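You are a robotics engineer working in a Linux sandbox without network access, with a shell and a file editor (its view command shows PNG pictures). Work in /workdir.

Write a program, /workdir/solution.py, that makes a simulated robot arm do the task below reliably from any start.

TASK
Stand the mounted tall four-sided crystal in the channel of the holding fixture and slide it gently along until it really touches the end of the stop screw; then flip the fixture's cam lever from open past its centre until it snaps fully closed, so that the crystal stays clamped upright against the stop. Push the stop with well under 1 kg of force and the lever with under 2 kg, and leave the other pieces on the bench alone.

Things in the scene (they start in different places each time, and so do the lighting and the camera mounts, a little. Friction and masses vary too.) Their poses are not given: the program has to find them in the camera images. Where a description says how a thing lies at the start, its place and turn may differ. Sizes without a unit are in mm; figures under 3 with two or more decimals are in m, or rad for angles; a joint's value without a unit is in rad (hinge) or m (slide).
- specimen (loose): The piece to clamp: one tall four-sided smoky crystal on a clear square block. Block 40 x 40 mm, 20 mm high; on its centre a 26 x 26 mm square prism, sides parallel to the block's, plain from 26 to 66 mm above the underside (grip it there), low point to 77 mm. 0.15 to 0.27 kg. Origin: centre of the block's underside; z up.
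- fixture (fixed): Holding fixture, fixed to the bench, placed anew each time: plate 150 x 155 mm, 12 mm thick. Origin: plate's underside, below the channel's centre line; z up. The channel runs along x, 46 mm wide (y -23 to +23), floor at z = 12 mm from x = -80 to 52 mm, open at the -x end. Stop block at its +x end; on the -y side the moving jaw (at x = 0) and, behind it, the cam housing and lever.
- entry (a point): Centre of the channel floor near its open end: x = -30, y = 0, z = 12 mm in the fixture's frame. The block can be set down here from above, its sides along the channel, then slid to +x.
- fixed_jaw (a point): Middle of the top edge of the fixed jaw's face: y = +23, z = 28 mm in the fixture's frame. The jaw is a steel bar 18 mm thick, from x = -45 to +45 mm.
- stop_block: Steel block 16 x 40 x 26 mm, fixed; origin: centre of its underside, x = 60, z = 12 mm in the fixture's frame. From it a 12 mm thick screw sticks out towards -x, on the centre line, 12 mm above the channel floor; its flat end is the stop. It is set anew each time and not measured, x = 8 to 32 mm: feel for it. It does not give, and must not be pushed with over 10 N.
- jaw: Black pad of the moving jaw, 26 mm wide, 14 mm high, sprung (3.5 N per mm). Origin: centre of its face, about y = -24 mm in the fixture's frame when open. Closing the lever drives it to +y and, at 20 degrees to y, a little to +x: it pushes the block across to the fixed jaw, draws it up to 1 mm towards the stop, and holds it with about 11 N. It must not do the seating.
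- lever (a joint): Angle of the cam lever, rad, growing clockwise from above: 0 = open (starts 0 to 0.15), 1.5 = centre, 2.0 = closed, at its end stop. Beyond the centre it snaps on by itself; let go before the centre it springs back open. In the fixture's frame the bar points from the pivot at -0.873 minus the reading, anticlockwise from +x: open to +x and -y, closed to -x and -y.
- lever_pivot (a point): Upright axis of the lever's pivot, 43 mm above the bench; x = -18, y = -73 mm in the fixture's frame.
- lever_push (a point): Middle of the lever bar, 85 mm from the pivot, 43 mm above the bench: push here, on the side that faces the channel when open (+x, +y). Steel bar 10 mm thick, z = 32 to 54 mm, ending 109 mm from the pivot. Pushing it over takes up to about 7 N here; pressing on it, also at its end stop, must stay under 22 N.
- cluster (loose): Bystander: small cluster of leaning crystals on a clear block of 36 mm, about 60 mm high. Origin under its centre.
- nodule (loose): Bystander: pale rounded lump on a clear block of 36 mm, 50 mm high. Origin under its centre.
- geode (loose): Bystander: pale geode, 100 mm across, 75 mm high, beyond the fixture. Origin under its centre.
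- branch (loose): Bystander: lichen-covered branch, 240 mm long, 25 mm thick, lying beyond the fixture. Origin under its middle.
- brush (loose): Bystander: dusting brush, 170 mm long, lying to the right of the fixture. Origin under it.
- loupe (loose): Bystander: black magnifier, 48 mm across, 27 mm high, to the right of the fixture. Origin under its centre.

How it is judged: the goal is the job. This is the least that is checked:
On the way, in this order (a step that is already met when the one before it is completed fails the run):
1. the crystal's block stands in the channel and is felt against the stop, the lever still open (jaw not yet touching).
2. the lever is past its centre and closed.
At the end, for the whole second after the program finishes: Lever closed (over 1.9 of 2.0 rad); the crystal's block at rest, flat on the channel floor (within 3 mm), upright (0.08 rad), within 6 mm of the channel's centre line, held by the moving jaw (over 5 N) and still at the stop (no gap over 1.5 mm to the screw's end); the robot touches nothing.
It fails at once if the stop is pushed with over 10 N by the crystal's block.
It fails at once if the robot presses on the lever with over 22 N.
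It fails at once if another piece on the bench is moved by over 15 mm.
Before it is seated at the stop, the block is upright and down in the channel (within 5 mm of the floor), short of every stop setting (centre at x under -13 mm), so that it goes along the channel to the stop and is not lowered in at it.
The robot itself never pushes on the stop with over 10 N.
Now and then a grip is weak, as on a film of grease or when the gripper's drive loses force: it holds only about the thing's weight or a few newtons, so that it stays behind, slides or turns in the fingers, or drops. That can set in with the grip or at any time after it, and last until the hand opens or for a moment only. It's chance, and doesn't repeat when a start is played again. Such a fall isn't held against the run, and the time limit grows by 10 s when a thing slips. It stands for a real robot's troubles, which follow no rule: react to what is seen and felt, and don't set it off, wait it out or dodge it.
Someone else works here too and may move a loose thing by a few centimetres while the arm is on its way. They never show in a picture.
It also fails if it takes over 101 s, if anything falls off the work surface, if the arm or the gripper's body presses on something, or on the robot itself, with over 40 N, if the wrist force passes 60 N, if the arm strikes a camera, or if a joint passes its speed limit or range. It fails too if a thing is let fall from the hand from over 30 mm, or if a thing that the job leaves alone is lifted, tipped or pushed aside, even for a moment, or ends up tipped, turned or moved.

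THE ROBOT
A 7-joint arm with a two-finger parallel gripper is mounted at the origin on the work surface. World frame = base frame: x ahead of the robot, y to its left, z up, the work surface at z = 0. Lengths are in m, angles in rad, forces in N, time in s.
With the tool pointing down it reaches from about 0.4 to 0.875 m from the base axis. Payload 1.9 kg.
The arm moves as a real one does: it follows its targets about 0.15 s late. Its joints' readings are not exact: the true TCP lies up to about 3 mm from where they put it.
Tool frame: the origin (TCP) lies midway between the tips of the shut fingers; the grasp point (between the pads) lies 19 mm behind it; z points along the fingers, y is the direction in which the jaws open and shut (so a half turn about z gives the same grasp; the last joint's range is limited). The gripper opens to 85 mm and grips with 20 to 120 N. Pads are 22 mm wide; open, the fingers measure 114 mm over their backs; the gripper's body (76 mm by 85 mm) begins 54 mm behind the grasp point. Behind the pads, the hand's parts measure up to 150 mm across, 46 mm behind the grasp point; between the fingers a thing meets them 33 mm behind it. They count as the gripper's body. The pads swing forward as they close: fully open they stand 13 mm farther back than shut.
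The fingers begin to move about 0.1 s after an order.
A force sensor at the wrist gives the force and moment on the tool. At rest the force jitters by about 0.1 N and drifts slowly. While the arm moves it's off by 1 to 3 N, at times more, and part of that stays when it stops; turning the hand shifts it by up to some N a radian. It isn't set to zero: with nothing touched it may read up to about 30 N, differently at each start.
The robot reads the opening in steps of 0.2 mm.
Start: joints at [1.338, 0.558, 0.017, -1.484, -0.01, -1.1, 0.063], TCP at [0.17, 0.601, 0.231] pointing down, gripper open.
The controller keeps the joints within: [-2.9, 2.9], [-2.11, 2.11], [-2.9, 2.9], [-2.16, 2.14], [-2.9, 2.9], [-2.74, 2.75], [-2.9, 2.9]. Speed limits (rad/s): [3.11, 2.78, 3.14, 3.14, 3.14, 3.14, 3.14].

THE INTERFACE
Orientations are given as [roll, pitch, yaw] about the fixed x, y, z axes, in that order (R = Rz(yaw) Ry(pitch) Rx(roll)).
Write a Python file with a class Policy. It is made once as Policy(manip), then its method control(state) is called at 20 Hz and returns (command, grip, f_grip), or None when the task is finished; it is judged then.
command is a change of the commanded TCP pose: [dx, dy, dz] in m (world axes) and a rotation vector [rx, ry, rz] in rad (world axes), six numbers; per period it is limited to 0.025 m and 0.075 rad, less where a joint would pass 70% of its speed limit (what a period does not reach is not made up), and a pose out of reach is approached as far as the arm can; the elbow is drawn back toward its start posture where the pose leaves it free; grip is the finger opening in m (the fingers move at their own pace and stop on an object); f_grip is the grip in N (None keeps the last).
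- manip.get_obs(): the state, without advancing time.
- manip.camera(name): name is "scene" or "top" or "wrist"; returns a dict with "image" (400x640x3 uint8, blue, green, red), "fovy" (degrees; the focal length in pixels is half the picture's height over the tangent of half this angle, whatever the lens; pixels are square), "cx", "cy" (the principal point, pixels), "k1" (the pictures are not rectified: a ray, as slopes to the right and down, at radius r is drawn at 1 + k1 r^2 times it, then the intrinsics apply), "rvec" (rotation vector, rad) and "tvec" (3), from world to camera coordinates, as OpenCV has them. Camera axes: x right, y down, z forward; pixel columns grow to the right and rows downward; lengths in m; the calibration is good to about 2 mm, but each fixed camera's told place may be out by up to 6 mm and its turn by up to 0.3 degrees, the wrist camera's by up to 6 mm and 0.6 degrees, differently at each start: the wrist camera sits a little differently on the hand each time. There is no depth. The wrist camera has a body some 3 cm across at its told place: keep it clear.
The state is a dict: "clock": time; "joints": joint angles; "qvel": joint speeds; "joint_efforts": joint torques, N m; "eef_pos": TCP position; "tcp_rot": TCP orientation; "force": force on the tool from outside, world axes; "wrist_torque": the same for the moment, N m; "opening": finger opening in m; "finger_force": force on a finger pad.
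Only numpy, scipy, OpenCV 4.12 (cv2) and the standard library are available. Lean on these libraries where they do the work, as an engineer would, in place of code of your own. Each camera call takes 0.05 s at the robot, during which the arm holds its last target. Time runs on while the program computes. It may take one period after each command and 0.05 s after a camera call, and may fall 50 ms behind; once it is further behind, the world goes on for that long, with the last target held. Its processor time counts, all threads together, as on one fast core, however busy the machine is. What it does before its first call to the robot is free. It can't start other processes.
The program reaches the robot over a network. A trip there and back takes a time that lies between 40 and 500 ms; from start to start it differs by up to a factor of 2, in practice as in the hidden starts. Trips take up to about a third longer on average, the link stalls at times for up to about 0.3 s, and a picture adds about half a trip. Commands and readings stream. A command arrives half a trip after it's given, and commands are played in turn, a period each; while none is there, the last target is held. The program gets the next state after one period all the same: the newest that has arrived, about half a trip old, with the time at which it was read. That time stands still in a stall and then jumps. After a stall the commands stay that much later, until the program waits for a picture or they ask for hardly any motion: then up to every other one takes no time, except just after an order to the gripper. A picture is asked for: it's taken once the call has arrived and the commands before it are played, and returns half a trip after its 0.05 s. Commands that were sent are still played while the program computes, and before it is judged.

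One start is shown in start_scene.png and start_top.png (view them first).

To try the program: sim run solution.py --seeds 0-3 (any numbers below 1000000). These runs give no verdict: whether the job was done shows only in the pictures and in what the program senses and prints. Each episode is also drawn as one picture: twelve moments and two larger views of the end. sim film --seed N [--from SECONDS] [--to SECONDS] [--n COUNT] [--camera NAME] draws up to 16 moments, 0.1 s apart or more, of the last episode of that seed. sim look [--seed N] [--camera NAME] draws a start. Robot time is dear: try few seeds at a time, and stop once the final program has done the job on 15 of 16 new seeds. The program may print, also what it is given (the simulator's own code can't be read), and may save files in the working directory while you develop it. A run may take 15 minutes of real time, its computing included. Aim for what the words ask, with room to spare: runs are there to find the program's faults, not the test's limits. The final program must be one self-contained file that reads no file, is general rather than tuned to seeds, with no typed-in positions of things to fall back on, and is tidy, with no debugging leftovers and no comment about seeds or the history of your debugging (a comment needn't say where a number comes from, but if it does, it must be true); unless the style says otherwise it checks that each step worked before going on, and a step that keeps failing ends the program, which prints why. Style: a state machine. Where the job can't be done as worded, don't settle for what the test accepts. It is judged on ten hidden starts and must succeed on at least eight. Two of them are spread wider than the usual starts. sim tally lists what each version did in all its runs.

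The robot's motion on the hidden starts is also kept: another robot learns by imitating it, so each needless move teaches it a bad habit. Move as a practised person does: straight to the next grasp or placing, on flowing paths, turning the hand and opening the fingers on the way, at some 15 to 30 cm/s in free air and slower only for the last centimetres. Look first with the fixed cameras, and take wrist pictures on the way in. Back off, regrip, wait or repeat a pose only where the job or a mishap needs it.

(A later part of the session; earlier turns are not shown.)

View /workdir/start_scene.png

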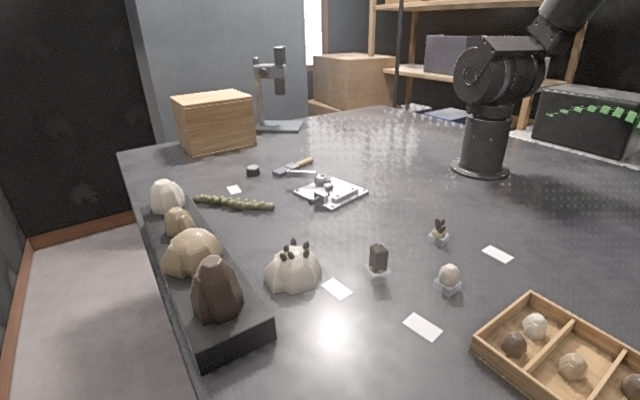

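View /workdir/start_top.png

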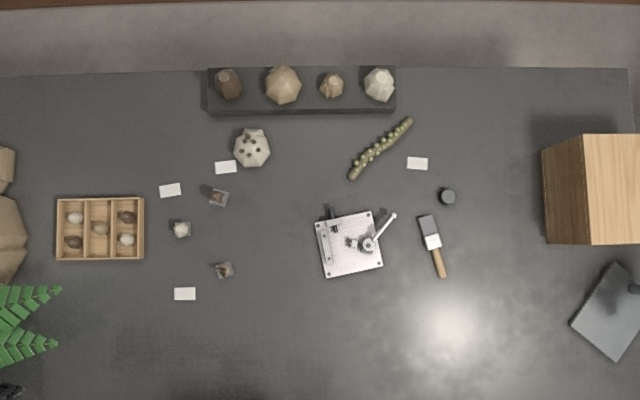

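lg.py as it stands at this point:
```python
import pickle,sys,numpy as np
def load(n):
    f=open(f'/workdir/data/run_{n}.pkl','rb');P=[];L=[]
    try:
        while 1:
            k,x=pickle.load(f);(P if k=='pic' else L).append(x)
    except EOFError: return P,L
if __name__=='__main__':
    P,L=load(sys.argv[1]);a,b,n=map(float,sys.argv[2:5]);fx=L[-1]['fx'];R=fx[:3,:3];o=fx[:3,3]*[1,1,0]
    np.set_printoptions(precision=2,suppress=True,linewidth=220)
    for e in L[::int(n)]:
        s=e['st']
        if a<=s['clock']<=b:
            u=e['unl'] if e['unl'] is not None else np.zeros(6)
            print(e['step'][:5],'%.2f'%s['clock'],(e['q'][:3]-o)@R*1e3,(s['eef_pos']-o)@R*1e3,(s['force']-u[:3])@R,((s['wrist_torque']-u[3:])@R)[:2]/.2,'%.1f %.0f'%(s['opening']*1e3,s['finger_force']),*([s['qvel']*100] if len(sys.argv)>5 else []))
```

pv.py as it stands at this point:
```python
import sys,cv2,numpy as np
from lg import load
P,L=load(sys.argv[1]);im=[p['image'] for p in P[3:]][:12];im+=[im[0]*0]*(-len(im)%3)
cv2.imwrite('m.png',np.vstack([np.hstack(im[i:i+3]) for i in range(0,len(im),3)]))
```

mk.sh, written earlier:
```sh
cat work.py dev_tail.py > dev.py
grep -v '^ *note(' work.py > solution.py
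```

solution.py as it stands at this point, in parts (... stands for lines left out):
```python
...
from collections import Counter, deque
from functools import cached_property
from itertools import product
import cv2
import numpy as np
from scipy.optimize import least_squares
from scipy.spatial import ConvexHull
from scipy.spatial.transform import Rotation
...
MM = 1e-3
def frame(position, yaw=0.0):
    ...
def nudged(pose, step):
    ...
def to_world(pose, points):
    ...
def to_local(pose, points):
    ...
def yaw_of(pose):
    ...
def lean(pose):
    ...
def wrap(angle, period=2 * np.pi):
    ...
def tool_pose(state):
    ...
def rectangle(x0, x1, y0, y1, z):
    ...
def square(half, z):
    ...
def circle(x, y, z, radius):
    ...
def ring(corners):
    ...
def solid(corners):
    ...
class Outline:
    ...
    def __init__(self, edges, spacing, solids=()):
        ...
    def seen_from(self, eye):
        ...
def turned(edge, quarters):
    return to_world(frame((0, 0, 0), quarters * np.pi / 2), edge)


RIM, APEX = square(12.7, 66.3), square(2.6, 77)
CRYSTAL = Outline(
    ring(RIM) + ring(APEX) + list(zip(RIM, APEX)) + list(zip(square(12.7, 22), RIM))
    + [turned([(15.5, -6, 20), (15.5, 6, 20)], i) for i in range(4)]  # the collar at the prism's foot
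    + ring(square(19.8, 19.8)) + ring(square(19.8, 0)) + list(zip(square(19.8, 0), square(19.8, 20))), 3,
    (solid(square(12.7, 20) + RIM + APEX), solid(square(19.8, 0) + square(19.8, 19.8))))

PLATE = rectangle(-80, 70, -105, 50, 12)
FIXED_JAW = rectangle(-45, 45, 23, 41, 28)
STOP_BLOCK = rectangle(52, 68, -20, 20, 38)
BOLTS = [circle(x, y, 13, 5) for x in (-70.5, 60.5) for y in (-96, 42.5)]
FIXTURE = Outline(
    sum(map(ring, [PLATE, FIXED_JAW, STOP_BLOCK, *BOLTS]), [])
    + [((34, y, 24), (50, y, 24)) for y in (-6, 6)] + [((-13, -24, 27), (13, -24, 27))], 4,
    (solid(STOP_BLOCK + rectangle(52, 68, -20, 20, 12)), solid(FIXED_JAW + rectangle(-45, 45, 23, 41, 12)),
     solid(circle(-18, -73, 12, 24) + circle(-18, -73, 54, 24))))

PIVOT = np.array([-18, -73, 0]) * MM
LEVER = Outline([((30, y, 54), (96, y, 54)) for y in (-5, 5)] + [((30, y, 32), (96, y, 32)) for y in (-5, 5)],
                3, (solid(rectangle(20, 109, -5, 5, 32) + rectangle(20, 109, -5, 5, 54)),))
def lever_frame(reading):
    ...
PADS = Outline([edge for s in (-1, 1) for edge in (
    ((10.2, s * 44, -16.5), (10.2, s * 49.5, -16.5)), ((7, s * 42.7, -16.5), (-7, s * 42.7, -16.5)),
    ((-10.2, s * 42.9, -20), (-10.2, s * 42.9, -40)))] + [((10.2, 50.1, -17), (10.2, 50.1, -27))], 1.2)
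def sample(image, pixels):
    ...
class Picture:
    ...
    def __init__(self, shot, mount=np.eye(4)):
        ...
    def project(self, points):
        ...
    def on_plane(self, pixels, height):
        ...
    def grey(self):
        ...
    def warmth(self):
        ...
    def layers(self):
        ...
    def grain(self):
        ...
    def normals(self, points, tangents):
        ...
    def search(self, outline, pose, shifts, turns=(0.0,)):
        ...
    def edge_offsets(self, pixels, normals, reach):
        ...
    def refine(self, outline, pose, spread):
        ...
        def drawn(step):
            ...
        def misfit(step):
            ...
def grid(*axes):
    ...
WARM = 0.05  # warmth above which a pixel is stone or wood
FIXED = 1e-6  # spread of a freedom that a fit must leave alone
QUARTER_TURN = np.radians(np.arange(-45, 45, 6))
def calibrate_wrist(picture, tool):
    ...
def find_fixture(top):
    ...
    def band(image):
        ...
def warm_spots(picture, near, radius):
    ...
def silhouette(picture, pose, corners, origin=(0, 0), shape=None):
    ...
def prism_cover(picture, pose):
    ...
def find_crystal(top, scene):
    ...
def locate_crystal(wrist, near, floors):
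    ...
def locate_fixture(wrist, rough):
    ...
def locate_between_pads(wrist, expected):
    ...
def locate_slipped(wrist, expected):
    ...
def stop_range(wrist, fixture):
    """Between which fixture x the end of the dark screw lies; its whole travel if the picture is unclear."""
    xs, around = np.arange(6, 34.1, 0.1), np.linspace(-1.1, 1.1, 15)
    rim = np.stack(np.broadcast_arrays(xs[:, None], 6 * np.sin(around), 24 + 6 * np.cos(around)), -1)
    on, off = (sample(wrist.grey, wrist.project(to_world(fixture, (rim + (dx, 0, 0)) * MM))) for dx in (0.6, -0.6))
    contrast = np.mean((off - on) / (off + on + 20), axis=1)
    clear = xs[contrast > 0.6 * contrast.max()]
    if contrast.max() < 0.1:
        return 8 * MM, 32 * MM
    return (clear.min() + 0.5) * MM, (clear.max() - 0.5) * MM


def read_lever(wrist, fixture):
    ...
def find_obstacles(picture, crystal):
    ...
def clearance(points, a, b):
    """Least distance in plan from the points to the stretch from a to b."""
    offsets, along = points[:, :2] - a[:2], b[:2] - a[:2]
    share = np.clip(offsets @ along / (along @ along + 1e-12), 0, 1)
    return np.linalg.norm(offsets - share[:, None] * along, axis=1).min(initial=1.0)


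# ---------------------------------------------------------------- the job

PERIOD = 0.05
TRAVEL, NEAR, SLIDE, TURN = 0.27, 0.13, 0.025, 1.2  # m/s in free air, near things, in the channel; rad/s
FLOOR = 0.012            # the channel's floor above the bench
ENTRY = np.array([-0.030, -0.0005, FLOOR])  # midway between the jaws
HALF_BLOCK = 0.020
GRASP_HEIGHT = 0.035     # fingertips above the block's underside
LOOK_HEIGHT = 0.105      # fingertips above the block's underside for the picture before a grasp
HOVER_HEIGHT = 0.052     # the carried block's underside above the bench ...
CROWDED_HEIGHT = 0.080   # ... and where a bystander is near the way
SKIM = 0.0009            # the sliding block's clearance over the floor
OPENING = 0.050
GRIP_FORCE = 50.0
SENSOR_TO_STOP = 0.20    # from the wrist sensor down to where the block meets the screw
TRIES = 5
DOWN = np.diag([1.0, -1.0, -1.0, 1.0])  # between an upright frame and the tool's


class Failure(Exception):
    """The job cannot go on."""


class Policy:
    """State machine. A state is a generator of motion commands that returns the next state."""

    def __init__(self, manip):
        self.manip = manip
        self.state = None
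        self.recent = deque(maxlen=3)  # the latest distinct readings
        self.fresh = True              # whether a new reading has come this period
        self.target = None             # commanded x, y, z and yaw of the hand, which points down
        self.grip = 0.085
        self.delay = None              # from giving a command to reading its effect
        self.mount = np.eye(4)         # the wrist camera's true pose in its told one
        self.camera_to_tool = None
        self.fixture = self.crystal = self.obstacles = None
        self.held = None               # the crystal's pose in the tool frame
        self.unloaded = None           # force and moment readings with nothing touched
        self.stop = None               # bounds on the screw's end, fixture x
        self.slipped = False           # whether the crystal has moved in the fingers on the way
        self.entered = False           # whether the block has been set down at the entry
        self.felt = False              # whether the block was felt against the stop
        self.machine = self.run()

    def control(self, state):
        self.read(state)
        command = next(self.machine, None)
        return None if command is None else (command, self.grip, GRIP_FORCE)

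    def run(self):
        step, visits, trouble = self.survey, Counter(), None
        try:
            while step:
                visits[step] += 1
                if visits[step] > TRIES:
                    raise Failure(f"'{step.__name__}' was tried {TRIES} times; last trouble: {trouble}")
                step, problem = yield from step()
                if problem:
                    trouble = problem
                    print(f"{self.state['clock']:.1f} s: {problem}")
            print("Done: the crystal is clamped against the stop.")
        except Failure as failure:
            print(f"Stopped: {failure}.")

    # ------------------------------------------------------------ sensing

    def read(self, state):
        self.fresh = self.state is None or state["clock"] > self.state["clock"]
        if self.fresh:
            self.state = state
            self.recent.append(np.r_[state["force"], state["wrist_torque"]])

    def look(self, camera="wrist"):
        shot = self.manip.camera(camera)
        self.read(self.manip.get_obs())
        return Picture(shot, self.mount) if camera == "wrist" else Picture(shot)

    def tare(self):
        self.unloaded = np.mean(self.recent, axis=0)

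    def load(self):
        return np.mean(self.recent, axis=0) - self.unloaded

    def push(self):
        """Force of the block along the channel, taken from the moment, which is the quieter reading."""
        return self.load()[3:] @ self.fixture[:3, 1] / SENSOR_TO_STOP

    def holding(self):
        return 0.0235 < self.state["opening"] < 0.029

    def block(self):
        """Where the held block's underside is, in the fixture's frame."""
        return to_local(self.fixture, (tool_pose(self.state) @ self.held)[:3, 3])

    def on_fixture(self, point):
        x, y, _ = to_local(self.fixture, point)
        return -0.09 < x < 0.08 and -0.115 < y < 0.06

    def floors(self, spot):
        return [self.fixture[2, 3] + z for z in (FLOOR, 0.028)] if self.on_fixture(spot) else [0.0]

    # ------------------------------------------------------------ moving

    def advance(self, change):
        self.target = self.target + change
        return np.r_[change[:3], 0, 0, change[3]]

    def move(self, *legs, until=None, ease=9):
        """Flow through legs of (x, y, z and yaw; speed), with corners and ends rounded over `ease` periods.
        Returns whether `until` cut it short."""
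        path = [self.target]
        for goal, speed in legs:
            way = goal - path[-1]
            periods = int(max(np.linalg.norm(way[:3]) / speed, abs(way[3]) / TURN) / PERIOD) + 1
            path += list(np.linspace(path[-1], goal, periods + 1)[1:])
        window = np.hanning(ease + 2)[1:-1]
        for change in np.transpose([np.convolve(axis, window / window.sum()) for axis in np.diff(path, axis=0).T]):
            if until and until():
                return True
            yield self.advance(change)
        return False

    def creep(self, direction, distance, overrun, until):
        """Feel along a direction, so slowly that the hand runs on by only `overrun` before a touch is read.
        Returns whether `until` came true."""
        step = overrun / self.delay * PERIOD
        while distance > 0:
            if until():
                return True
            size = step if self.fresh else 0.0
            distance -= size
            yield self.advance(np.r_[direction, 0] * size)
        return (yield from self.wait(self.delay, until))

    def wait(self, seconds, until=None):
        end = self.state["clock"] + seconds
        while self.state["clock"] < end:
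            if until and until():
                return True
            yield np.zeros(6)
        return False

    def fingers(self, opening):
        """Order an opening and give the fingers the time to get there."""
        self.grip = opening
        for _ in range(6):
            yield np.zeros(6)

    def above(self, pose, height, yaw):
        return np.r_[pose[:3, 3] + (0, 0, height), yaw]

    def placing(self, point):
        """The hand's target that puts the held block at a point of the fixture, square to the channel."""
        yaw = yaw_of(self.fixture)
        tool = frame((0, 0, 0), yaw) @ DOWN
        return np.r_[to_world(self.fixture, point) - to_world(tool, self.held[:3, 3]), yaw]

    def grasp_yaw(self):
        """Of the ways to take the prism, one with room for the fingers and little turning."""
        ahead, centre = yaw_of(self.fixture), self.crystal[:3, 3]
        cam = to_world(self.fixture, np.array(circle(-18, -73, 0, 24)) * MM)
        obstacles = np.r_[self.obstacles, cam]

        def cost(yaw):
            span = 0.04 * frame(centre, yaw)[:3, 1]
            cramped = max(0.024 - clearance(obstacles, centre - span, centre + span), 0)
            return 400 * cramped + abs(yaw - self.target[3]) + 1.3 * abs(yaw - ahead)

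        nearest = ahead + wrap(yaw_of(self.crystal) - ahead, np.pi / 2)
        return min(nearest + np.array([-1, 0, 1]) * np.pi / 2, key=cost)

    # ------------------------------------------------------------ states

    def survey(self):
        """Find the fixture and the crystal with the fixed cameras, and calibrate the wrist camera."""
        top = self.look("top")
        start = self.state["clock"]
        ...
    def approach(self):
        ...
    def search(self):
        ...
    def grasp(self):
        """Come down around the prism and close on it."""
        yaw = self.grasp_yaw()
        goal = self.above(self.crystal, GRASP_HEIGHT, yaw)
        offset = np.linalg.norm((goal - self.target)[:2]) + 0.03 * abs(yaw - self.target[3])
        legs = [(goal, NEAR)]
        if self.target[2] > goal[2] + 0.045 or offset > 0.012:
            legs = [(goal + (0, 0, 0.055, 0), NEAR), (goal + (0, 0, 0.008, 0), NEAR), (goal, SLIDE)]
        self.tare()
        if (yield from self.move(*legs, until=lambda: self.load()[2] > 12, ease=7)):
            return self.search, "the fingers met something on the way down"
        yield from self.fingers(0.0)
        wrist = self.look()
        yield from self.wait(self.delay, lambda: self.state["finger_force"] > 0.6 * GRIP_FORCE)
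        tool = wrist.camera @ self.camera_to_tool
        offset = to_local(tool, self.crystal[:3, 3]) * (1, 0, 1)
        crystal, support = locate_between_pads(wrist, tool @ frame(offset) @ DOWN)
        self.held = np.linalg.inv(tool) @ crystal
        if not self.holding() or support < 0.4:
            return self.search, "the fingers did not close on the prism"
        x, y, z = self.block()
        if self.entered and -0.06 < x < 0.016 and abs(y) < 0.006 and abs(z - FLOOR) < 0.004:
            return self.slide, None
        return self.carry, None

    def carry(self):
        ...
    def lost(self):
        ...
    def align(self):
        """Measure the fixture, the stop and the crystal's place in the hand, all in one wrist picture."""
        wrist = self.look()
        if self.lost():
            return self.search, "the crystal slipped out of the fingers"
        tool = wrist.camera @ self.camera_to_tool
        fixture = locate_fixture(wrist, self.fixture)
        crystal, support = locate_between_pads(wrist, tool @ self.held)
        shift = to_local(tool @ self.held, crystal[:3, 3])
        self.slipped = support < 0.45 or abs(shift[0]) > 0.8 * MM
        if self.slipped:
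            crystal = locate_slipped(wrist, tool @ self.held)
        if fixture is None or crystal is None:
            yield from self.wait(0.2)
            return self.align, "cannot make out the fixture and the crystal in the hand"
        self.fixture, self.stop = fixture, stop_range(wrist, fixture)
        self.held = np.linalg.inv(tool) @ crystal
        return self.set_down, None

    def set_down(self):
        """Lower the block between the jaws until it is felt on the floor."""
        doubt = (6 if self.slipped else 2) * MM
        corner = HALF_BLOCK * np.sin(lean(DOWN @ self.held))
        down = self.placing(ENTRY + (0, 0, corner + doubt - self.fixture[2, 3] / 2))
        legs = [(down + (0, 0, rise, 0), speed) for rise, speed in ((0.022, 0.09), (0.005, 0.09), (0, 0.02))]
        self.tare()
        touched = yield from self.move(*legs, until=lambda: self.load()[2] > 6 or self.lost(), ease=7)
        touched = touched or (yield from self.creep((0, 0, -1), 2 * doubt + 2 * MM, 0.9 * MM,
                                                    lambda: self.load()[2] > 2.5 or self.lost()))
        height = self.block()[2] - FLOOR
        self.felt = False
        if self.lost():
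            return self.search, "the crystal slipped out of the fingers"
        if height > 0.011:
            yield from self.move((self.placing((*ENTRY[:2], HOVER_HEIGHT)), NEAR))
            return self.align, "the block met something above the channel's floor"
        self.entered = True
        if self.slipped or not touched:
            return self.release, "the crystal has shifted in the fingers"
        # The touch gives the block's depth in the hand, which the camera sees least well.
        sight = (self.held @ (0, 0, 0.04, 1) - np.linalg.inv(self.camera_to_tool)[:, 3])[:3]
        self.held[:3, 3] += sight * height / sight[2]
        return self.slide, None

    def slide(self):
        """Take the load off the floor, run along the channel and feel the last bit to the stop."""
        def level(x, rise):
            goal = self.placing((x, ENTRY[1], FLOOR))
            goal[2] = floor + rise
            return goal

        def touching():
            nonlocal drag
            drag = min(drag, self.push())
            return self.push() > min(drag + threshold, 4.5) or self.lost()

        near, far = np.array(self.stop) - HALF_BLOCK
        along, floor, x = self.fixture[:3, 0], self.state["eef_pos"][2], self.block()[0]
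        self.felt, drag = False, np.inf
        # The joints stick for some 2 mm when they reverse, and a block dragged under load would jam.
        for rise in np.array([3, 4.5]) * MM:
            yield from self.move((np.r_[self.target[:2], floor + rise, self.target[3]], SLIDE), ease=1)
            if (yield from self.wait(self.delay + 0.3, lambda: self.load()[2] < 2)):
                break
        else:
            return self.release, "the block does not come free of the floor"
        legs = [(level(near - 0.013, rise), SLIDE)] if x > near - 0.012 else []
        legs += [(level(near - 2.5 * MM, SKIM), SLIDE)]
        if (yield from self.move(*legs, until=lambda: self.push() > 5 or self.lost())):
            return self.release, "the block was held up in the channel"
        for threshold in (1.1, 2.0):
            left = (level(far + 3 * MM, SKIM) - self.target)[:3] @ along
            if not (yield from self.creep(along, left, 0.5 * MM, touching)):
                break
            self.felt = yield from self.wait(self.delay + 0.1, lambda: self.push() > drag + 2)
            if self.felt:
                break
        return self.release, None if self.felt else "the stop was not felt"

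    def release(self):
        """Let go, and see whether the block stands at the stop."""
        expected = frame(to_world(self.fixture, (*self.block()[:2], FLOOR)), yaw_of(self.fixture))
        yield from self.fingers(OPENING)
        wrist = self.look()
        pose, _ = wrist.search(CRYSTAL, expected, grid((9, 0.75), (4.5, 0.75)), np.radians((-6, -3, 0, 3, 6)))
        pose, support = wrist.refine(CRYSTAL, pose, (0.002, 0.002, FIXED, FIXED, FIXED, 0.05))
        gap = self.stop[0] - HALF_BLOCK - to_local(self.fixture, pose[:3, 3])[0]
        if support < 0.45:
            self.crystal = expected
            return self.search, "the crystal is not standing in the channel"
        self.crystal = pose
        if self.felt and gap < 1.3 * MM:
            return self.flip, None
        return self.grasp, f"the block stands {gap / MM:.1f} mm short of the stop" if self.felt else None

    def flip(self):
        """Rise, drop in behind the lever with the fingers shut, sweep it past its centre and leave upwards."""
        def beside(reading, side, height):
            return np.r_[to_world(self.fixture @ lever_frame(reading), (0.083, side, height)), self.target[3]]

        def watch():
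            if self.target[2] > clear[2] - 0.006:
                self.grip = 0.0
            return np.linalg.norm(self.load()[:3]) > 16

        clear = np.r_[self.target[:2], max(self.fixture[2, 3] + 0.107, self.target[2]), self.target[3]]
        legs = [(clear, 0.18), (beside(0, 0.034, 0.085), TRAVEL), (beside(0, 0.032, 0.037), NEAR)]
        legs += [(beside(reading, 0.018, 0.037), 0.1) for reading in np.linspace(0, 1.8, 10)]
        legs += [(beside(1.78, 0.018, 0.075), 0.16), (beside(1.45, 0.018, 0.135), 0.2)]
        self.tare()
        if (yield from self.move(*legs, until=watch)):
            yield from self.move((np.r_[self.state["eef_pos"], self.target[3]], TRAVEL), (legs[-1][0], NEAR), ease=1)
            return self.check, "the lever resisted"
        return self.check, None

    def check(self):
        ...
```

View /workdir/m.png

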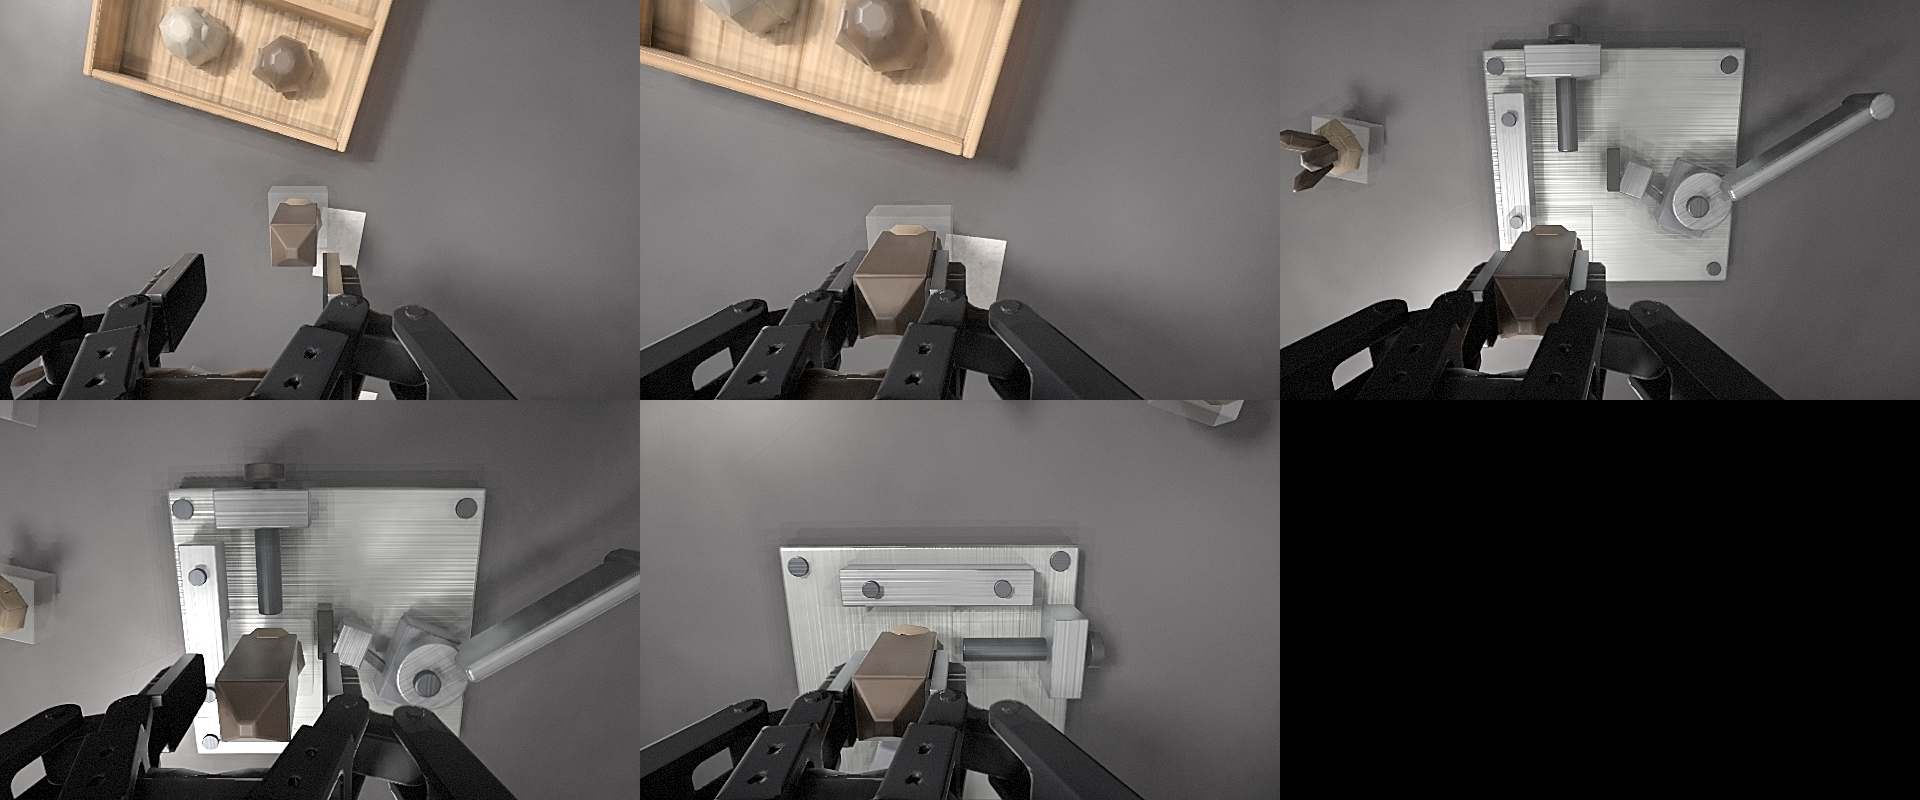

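```bash
cd /workdir; python3 - <<'E'
s=open('work.py').read()
def rep(a,b,new):
    global s
    i=s.index(a);j=s.index(b,i);s=s[:i]+new+s[j:]
def sub(a,b):
    global s
    assert a in s,a
    s=s.replace(a,b)
rep('    def placing','    # ------------------------------------------------------------ states','''    def work_yaw(self):
        """The hand's turn at the fixture: one finger before the prism and one behind it."""
        return yaw_of(self.fixture) + np.pi / 2

    def placing(self, point):
        """The hand's target that puts the held block at a point of the fixture, square to the channel."""
        tool = frame((0, 0, 0), self.work_yaw()) @ DOWN
        return np.r_[to_world(self.fixture, point) - to_world(tool, self.held[:3, 3]), self.work_yaw()]

    def grasp_yaw(self):
        """Of the ways to take the prism, one with room for the fingers and little turning."""
        work, centre = self.work_yaw(), self.crystal[:3, 3]
        obstacles = np.r_[self.obstacles, to_world(self.fixture, np.array(CAM_HOUSING) * MM)]

        def cost(yaw):
            span = 0.04 * frame(centre, yaw)[:3, 1]
            cramped = max(0.022 - clearance(obstacles, centre - span, centre + span), 0)
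            return 400 * cramped + abs(yaw - self.target[3]) + 1.3 * abs(yaw - work)

        yaws = work + wrap(yaw_of(self.crystal) - work, np.pi / 2) + np.array([-1, 0, 1]) * np.pi / 2
        return min(yaws[abs(yaws - np.arctan2(centre[1], centre[0])) < WRIST_RANGE], key=cost)

''')
sub("solid(circle(-18, -73, 12, 24) + circle(-18, -73, 54, 24))","solid(CAM_HOUSING)")
sub("FIXTURE = Outline(","CAM_HOUSING = circle(-18, -73, 12, 24) + circle(-18, -73, 54, 24)\nFIXTURE = Outline(")
rep('        x, y, z = self.block()\n','        return self.carry, None','')
sub('''        self.held = np.linalg.inv(tool) @ crystal
        note("grip"''','''        self.held = np.linalg.inv(tool) @ crystal
        self.held[1, 3] = 0.0
        note("grip"''')
sub('''        self.held = np.linalg.inv(tool) @ crystal
        return self.set_down''','''        self.held = np.linalg.inv(tool) @ crystal
        self.held[1, 3] = 0.0
        return self.set_down''')
rep('    def set_down','    def flip','''    def set_down(self):
        """Lower the block between the jaws until it is felt on the floor, and loosen the fingers."""
        swing, doubt = lean(DOWN @ self.held), (6 if self.slipped else 1.8) * MM
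        spot = ENTRY if swing < 0.07 else OPEN_FLOOR
        down = self.placing(spot + (0, 0, HALF_BLOCK * np.sin(swing) + doubt - self.fixture[2, 3] / 2))
        legs = [(down + (0, 0, rise, 0), speed) for rise, speed in ((0.022, 0.09), (0.005, 0.09), (0, 0.02))]
        self.tare()
        touched = yield from self.move(*legs, until=lambda: self.load()[2] > 6 or self.lost(), ease=7)
        touched = touched or (yield from self.creep((0, 0, -1), 2 * doubt + 1.5 * MM, 1.0 * MM,
                                                    lambda: self.load()[2] > 2.2 or self.lost()))
        height = self.block()[2] - FLOOR
        note("floor", touched, self.block() * 1e3, self.load())
        if self.lost():
            return self.search, "the crystal slipped out of the fingers"
        if height > 0.011:
            yield from self.move((self.placing((*ENTRY[:2], HOVER_HEIGHT)), NEAR), ease=3)
            return self.align, "the block met something above the channel's floor"
        self.crystal = self.fixture @ frame(spot)
        if self.slipped or not touched or height > 0.003:
            return self.release, "the crystal has shifted in the fingers"
        yield from self.fingers(LOOSE)
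        return self.slide, None

    def slide(self):
        """Push the standing block along with the rear pad, and feel the last bit to the stop."""
        def behind(x):
            """The hand's target that has the block at x."""
            point = (x + LOOSE / 2 - HALF_PRISM, to_local(self.fixture, self.target[:3])[1], FLOOR + GRASP_HEIGHT)
            return np.r_[to_world(self.fixture, point), self.work_yaw()]

        def resistance():
            """How much harder the block is to push than it was while it slid."""
            pushes.append(self.push())
            return pushes[-1] - min(np.median(pushes), 2.0)

        near, far = np.array(self.stop) - HALF_BLOCK
        along, pushes = self.fixture[:3, 0], deque(maxlen=40)
        self.grip, self.felt = LOOSE, False
        goals = (behind(near - 5.5 * MM), SLIDE), (behind(near - 2.2 * MM), SLIDE / 3)
        legs = [leg for leg in goals if (leg[0] - self.target)[:3] @ along > 0]
        if legs and (yield from self.move(*legs, until=lambda: self.push() > 5)):
            self.grip = OPENING
            yield from self.move((np.r_[self.state["eef_pos"], self.target[3]], NEAR), ease=1)
            return self.release, "the block was held up in the channel"
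        for threshold in (1.0, 1.7):
            left = (behind(far + 3 * MM) - self.target)[:3] @ along
            if not (yield from self.creep(along, left, 0.55 * MM, lambda: resistance() > threshold)):
                break
            drag = min(np.median(pushes), 2.0)
            self.felt = yield from self.wait(self.delay + 0.1, lambda: self.push() > drag + 1.7)
            if self.felt:
                break
        x = to_local(self.fixture, self.state["eef_pos"])[0] - LOOSE / 2 + HALF_PRISM
        self.crystal = self.fixture @ frame((x, *ENTRY[1:]))
        note("stop felt", self.felt, x * 1e3, near * 1e3, self.push(), np.median(pushes), self.load())
        return self.release, None if self.felt else "the stop was not felt"

    def release(self):
        """Open the fingers and see where the block stands."""
        yield from self.fingers(OPENING)
        wrist = self.look()
        self.tare()
        expected = frame(self.crystal[:3, 3], self.work_yaw())
        pose, _ = wrist.search(CRYSTAL, expected, grid((8, 0.8), (8, 0.8)), np.radians((-6, -3, 0, 3, 6)))
        pose, support = wrist.refine(CRYSTAL, pose, (0.002, 0.002, FIXED, FIXED, FIXED, 0.05))
        x, y, _ = to_local(self.fixture, pose[:3, 3])
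        gap = np.mean(self.stop) - HALF_BLOCK - x
        note("released", to_local(self.fixture, pose[:3, 3]) * 1e3, np.degrees(yaw_of(pose) - self.work_yaw()), support, gap * 1e3)
        felt, self.felt = self.felt, False
        if support < 0.45:
            return self.search, "the crystal is not standing in the channel"
        self.crystal = pose
        if not -4.5 * MM < y < 3.5 * MM or abs(yaw_of(pose) - self.work_yaw()) > 0.1:
            return self.grasp, "the block stands askew"
        if felt and gap < 1.5 * MM + np.ptp(self.stop) / 2:
            return self.flip, None
        yield from self.move((np.r_[to_world(self.fixture, (x - 3 * MM, y, FLOOR + GRASP_HEIGHT)), self.work_yaw()], SLIDE))
        return self.slide, f"the block stands {gap / MM:.1f} mm short of the stop" if felt else None

''')
sub("        self.tare()\n        if (yield from self.move(*legs, until=watch))","        if (yield from self.move(*legs, until=watch))")
sub("        self.entered = False           # whether the block has been set down at the entry\n","")
rep("SKIM =","GRIP_FORCE","OPENING = 0.048\nLOOSE = 0.034            # opening while the rear pad pushes\nWRIST_RANGE = 2.5        # how far the hand may be turned from the arm's plane\n")
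sub("HALF_BLOCK = 0.020","OPEN_FLOOR = np.array([-0.048, -0.008, FLOOR])  # clear of both jaws\nHALF_BLOCK, HALF_PRISM = 0.020, 0.013")
sub("GRASP_HEIGHT = 0.035","GRASP_HEIGHT = 0.033")
sub("SENSOR_TO_STOP = 0.20    # from the wrist sensor down to where the block meets the screw","SENSOR_TO_PAD = 0.175    # from the wrist sensor down to where a pad pushes")
sub("SENSOR_TO_STOP","SENSOR_TO_PAD")
sub("Force of the block along the channel","Force of the hand along the channel")
sub('''        if self.target[2] > goal[2] + 0.045 or offset > 0.012:
''','''        if self.target[2] > goal[2] + 0.045:
''')
sub("        offset = np.linalg.norm((goal - self.target)[:2]) + 0.03 * abs(yaw - self.target[3])\n","")
sub("        legs = [(goal, NEAR)]\n","        legs = [(goal, SLIDE)]\n")
sub('return self.grasp, "the block stands askew"','return self.search, "the block stands askew"')
# stop: silhouette arc
sub('''    rim = np.stack(np.broadcast_arrays(xs[:, None], 6 * np.sin(around), 24 + 6 * np.cos(around)), -1)
''','''    eye = to_local(fixture, wrist.eye) / MM
    around = around + np.arctan2(eye[1], eye[2] - 24) + np.pi * (xs[:, None] > eye[0])  # the arc in silhouette
    rim = np.stack(np.broadcast_arrays(xs[:, None], 6 * np.sin(around), 24 + 6 * np.cos(around)), -1)
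''')
open('work.py','w').write(s)
E
sed -i 's#/\.2#/.175#g' dev_tail.py lg.py; sh mk.sh; sim run dev.py --seeds 1;  python3 lg.py 472_52 10.5 19 2; python3 pv.py 472_52
```

View /workdir/m.png

```text
seed 1: ran (32.12 s, 0.38 s of it while the program computed)
  peaks (forces smoothed over 0.04 s; joint_speed as a share of its limit): {'wrist_N': 24.07, 'joint_speed': 0.22}
  printed:
      . STATE survey 0.0
      . delay 0.561
      . STATE approach 1.458
      . file 472_52
      . sighted [0.624 0.358 0.   ] 0.869 0.816
      . moved [ 4.857 -1.51   0.   ] -1.09
      . STATE grasp 4.65
      . grip 0.025 50.15 [-0.127 -0.    33.222] [-0.74   0.    33.221] 0.578
      . STATE carry 6.775
      . carry [0.624 0.358 0.113 1.866] 0.03
      . STATE align 9.317
      . fixture [ 0.477  0.045 -0.   ] [ 0.472  0.053 -0.   ] 0.717
      . held [-0.555  0.883  0.   ] 0.538
      . stop 12.2 0.33 11.8 12.7 0.084
      . STATE set_down 9.892
      . floor True [-30.982  -0.333  11.328] [-0.316  0.864  3.679  0.117 -0.024 -0.001]
      . STATE slide 13.15
      . stop felt True -9.124 -7.7 3.705 2.215 [-3.792 -0.883  3.999 -0.157  0.639  0.013]
      . STATE release 16.142
      . released [-10.894   0.457  12.   ] 0.228 0.631 3.144
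    17.7 s: the block stands 3.1 mm short of the stop
      . STATE slide 17.733
      . stop felt True -10.389 -7.7 -1.287 -3.353 [ 1.307 -0.156 -1.122  0.003 -0.226 -0.011]
      . STATE release 19.333
      . released [-10.833   0.393  12.   ] 0.232 0.653 3.083
    20.9 s: the block stands 3.1 mm short of the stop
      . STATE slide 20.942
      . stop felt True -10.39 -7.7 -1.192 -3.116 [ 1.134  0.107 -0.875  0.005 -0.209 -0.014]
      . STATE release 22.425
      . released [-10.914   0.368  12.   ] 0.215 0.653 3.164
    24.1 s: the block stands 3.2 mm short of the stop
      . STATE slide 24.092
      . stop felt True -10.431 -7.7 -0.59 -2.522 [ 0.545 -0.184 -0.692 -0.055 -0.107 -0.004]
      . STATE release 25.658
      . released [-10.823   0.451  12.   ] 0.111 0.636 3.073
    27.3 s: the block stands 3.1 mm short of the stop
      . STATE slide 27.267
      . stop felt True -10.409 -7.7 -0.524 -2.671 [ 0.303 -0.018 -0.451  0.02  -0.091  0.004]
      . STATE release 28.8
      . released [-10.854   0.415  12.   ] 0.328 0.618 3.104
    30.4 s: the block stands 3.1 mm short of the stop
    Stopped: 'slide' was tried 5 times; last trouble: the block stands 3.1 mm short of the stop.
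seed 1 drawn, picture: /workdir/pics/film_25_1.png
1 run
set_d 10.60 [-30.     0.8   51.64] [-32.56   7.9   84.35] [ 0.71  0.62 -0.14] [ 0.31 -0.13] 25.3 49
set_d 10.69 [-30.     0.8   49.03] [-31.55   5.6   80.85] [-0.27 -0.32 -0.14] [ 0.16 -0.12] 25.3 49
set_d 10.78 [-30.     0.8   47.57] [-30.78   2.55  75.52] [ 0.14  1.75 -0.48] [ 0.14 -0.05] 25.3 49
set_d 10.89 [-30.     0.8   47.03] [-30.01  -0.71  67.84] [-0.02  0.47 -0.62] [ 0.08 -0.22] 25.3 49
set_d 11.00 [-30.    0.8  46.9] [-30.79  -1.79  60.69] [-0.31 -0.74 -0.21] [0.01 0.01] 25.3 49
set_d 11.07 [-30.     0.8   46.72] [-30.37  -0.91  56.99] [-0.81  0.53  0.17] [ 0.2  -0.16] 25.3 49
set_d 11.18 [-30.     0.8   46.55] [-30.23   0.14  51.89] [-0.36  0.2  -0.08] [ 0.17 -0.16] 25.3 49
set_d 11.30 [-30.     0.8   46.37] [-30.17   0.56  48.63] [-0.34  0.48 -0.57] [ 0.14 -0.11] 25.3 49
set_d 11.40 [-30.     0.8   46.19] [-29.95   0.68  47.61] [ 0.24  0.25 -0.41] [ 0.17 -0.11] 25.3 49
set_d 11.50 [-30.     0.8   46.01] [-29.85   0.8   47.24] [ 0.06  0.18 -0.27] [ 0.17 -0.11] 25.3 49
set_d 11.60 [-30.     0.8   45.83] [-29.82   0.9   47.05] [-0.06  0.39 -0.19] [ 0.18 -0.11] 25.3 49
set_d 11.70 [-30.     0.8   45.65] [-29.91   1.01  46.76] [-0.18 -0.01 -0.48] [ 0.11 -0.16] 25.3 49
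set_d 11.79 [-30.     0.8   45.48] [-30.01   1.12  46.45] [ 0.04  0.18 -0.49] [ 0.14 -0.11] 25.3 49
set_d 11.89 [-30.    0.8  45.3] [-30.13   1.2   46.14] [ 0.09  0.15 -0.26] [ 0.06 -0.07] 25.3 49
set_d 11.97 [-30.     0.8   45.12] [-30.19   1.28  45.91] [-0.12 -0.19 -0.34] [ 0.17 -0.11] 25.3 49
set_d 12.09 [-30.     0.8   44.94] [-30.26   1.39  45.61] [ 0.22 -0.04 -0.36] [ 0.12 -0.1 ] 25.3 49
set_d 12.20 [-30.     0.8   44.76] [-30.36   1.47  45.34] [ 0.04  0.32 -0.46] [ 0.1  -0.14] 25.3 49
set_d 12.30 [-30.     0.8   44.58] [-30.49   0.99  45.24] [0.07 0.27 0.09] [ 0.18 -0.18] 25.3 49
set_d 12.39 [-30.     0.8   44.41] [-30.63   0.73  45.19] [ 0.16 -0.11 -0.27] [ 0.09 -0.13] 25.3 49
set_d 12.43 [-30.     0.8   44.32] [-30.63   0.77  45.14] [-0.17  0.05  0.1 ] [ 0.11 -0.1 ] 25.3 49
set_d 12.53 [-30.     0.8   44.14] [-30.71   0.95  44.97] [-0.2   0.18  0.17] [ 0.24 -0.07] 25.3 49
set_d 12.68 [-30.     0.8   43.96] [-30.84   1.01  44.7 ] [-0.14  0.35  0.17] [ 0.18 -0.17] 25.3 49
set_d 12.80 [-30.     0.8   43.78] [-30.93   0.97  44.49] [-0.52  0.8   3.75] [0.56 0.26] 25.3 50
set_d 12.90 [-30.     0.8   43.78] [-30.92   0.96  44.47] [-0.61  1.71  9.  ] [1.44 0.28] 25.3 50
set_d 12.99 [-30.     0.8   43.78] [-30.94   0.96  44.47] [ 0.2   2.07 12.81] [ 1.81 -0.67] 25.3 51
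set_d 13.10 [-30.     0.8   43.78] [-30.96   0.97  44.45] [-0.13  2.43 17.61] [ 2.45 -0.32] 25.3 51
slide 13.18 [-29.87   0.8   43.79] [-30.94   0.94  44.45] [-0.98  3.06 22.09] [2.96 0.77] 25.3 52
slide 13.28 [-29.11   0.8   43.83] [-30.92   0.96  44.42] [-2.02  3.34 26.32] [3.33 1.77] 25.3 53
slide 13.38 [-27.42   0.8   43.92] [-30.92   0.96  44.08] [-0.05  0.69  2.61] [ 0.24 -0.13] 32.6 0
slide 13.43 [-25.11   0.8   44.05] [-31.12   0.95  43.7 ] [-0.16  0.51  2.13] [ 0.27 -0.18] 33.9 0
slide 13.56 [-22.66   0.8   44.19] [-31.37   0.97  43.31] [0.02 0.4  2.1 ] [ 0.19 -0.12] 34.1 0
slide 13.68 [-20.21   0.8   44.33] [-31.39   0.92  43.31] [-0.01  0.35  1.98] [ 0.2  -0.13] 34.1 0
slide 13.74 [-17.76   0.8   44.46] [-31.43   0.42  43.4 ] [0.25 0.16 2.04] [ 0.08 -0.09] 34.1 0
slide 13.84 [-15.32   0.8   44.6 ] [-29.98   0.32  43.65] [-0.11  0.31  0.93] [ 0.16 -0.05] 34.1 0
slide 13.99 [-12.89   0.8   44.73] [-26.52   0.81  43.83] [-2.47 -0.34  3.14] [-0.51  2.83] 34.1 1
slide 14.10 [-10.69   0.8   44.85] [-24.21   1.25  43.92] [-2.72  0.21  3.29] [-0.28  2.53] 34.1 1
slide 14.20 [-9.05  0.8  44.92] [-21.61   1.72  44.12] [-1.93 -0.    3.55] [-0.29  2.43] 34.1 1
slide 14.29 [-7.98  0.8  44.94] [-19.36   2.1   44.32] [-2.56  0.4   3.41] [-0.37  2.48] 34.1 1
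slide 14.38 [-7.15  0.8  44.94] [-17.38   2.44  44.45] [-2.89 -0.01  3.35] [-0.36  2.52] 34.1 1
slide 14.47 [-6.45  0.8  44.94] [-15.04   2.84  44.63] [-2.84  0.6   2.78] [-0.36  2.57] 34.1 1
slide 14.59 [-6.03  0.8  44.94] [-12.43   2.83  44.83] [-2.53  1.    3.02] [0.45 2.77] 34.1 1
slide 14.68 [-5.91  0.8  44.94] [-10.4    2.03  44.99] [-2.18  1.    2.98] [0.93 2.37] 34.1 1
slide 14.78 [-5.85  0.8  44.94] [-8.79  1.12 45.08] [-1.94  0.72  2.84] [0.96 2.12] 34.1 1
slide 14.90 [-5.75  0.8  44.94] [-7.61  0.37 45.15] [-2.17  1.2   2.74] [0.98 2.13] 34.1 1
slide 14.97 [-5.65  0.8  44.94] [-7.06  0.12 45.18] [-2.41  1.03  3.02] [1.   2.26] 34.1 1
slide 15.07 [-5.56  0.8  44.94] [-6.41 -0.17 45.23] [-2.29  1.01  3.16] [0.93 2.28] 34.1 1
slide 15.18 [-5.46  0.8  44.94] [-5.96 -0.3  45.22] [-2.41  0.71  2.91] [0.92 2.29] 34.1 1
slide 15.27 [-5.36  0.8  44.94] [-5.85 -0.07 45.16] [-2.38  0.55  2.66] [0.08 2.01] 34.1 1
slide 15.39 [-5.26  0.8  44.94] [-5.48  0.68 45.07] [-1.68 -0.13  2.34] [-0.11  1.64] 34.1 1
slide 15.50 [-5.16  0.8  44.94] [-5.42  0.74 45.03] [-2.09 -0.23  2.67] [-0.17  2.2 ] 34.1 1
slide 15.53 [-5.12  0.8  44.94] [-5.41  0.76 45.02] [-2.33 -0.04  2.79] [-0.18  2.37] 34.1 1
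slide 15.70 [-5.02  0.8  44.94] [-5.39  0.86 45.01] [-2.25 -0.76  2.51] [-0.57  2.21] 34.1 1
slide 15.79 [-4.92  0.8  44.94] [-5.41  0.86 45.  ] [-2.04 -0.24  2.37] [-0.3  2. ] 34.1 1
slide 15.90 [-4.82  0.8  44.94] [-5.28  0.91 44.99] [-3.33 -0.51  3.9 ] [-0.62  3.5 ] 34.1 2
slide 16.00 [-4.82  0.8  44.94] [-5.3   0.91 44.99] [-3.27 -0.8   3.47] [-0.66  3.19] 34.1 1
slide 16.09 [-4.82  0.8  44.94] [-5.27  0.93 44.99] [-4.17 -0.85  4.24] [-0.83  4.01] 34.1 2
relea 16.17 [-4.82  0.8  44.94] [-5.09  0.95 45.  ] [-3.85 -0.19  4.57] [-0.4   4.02] 34.1 2
relea 16.24 [-4.82  0.8  44.94] [-5.08  0.97 44.97] [-4.57 -0.25  5.13] [-0.36  4.5 ] 34.1 2
relea 16.32 [-4.82  0.8  44.94] [-5.04  0.96 44.98] [-5.01 -0.12  5.83] [-0.46  5.41] 34.1 2
relea 17.03 [-4.94  0.79 44.94] [-4.01  1.09 45.19] [ 2.99  0.12 -2.28] [ 0.39 -3.4 ] 48.0 0
relea 17.12 [-5.64  0.76 44.94] [-4.    1.1  45.19] [ 2.73  0.24 -2.17] [ 0.28 -3.42] 48.0 0
relea 17.24 [-7.21  0.71 44.94] [-3.95  1.76 45.07] [ 3.15  0.57 -2.72] [ 0.34 -3.41] 48.0 0
relea 17.31 [-9.36  0.63 44.94] [-3.96  1.8  45.07] [ 3.04  0.61 -2.54] [ 0.31 -3.4 ] 48.0 0
relea 17.40 [-11.5    0.55  44.94] [-3.98  1.81 45.05] [ 2.99  0.45 -2.27] [ 0.33 -3.38] 48.0 0
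relea 17.48 [-13.07   0.49  44.94] [-3.98  1.8  45.06] [ 2.96  0.62 -2.39] [ 0.27 -3.46] 48.0 0
relea 17.61 [-13.77   0.46  44.94] [-3.95  1.78 45.06] [ 2.81  0.6  -2.36] [ 0.31 -3.38] 48.0 0
relea 17.71 [-13.89   0.46  44.94] [-3.97  1.81 45.05] [ 2.93  0.44 -2.5 ] [ 0.38 -3.4 ] 48.0 0
slide 17.77 [-13.77   0.46  44.94] [-3.42  1.77 45.04] [ 3.79  0.63 -2.09] [ 0.42 -3.77] 48.0 0
slide 17.92 [-13.04   0.46  44.94] [-8.07  1.07 43.5 ] [ 3.63  0.62 -2.76] [ 0.37 -3.35] 48.0 0
slide 18.02 [-11.5    0.46  44.94] [-11.07   0.7   43.59] [ 3.24  0.56 -2.74] [ 0.34 -3.34] 48.0 0
slide 18.12 [-9.75  0.46 44.94] [-12.22   0.53  44.26] [ 3.65  0.12 -2.33] [ 0.33 -3.41] 48.0 0
slide 18.20 [-8.46  0.46 44.94] [-12.69   0.47  44.65] [ 3.5  0.2 -2.2] [ 0.34 -3.36] 48.0 0
slide 18.33 [-7.55  0.46 44.94] [-13.07  -0.42  44.91] [ 3.59  0.04 -2.73] [ 0.28 -3.44] 36.1 0
slide 18.43 [-6.77  0.46 44.94] [-13.21  -0.71  44.95] [ 3.02  0.37 -2.26] [ 0.35 -3.39] 34.1 0
slide 18.49 [-6.2   0.46 44.94] [-13.24  -0.62  44.97] [ 2.87  0.56 -2.23] [ 0.33 -3.45] 34.1 0
slide 18.62 [-5.94  0.46 44.94] [-13.28  -0.15  44.95] [ 3.09  0.19 -2.67] [ 0.35 -3.36] 34.1 0
slide 18.69 [-5.9   0.46 44.94] [-13.43  -0.02  45.06] [ 3.25  0.11 -2.63] [ 0.33 -3.29] 34.1 0
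slide 18.79 [-5.8   0.46 44.94] [-10.46   0.43  46.11] [ 2.98  0.76 -2.03] [ 0.28 -3.4 ] 34.1 0
slide 18.91 [-5.7   0.46 44.94] [-8.02  0.75 46.08] [ 3.38 -0.1  -2.52] [ 0.39 -3.42] 34.1 0
```

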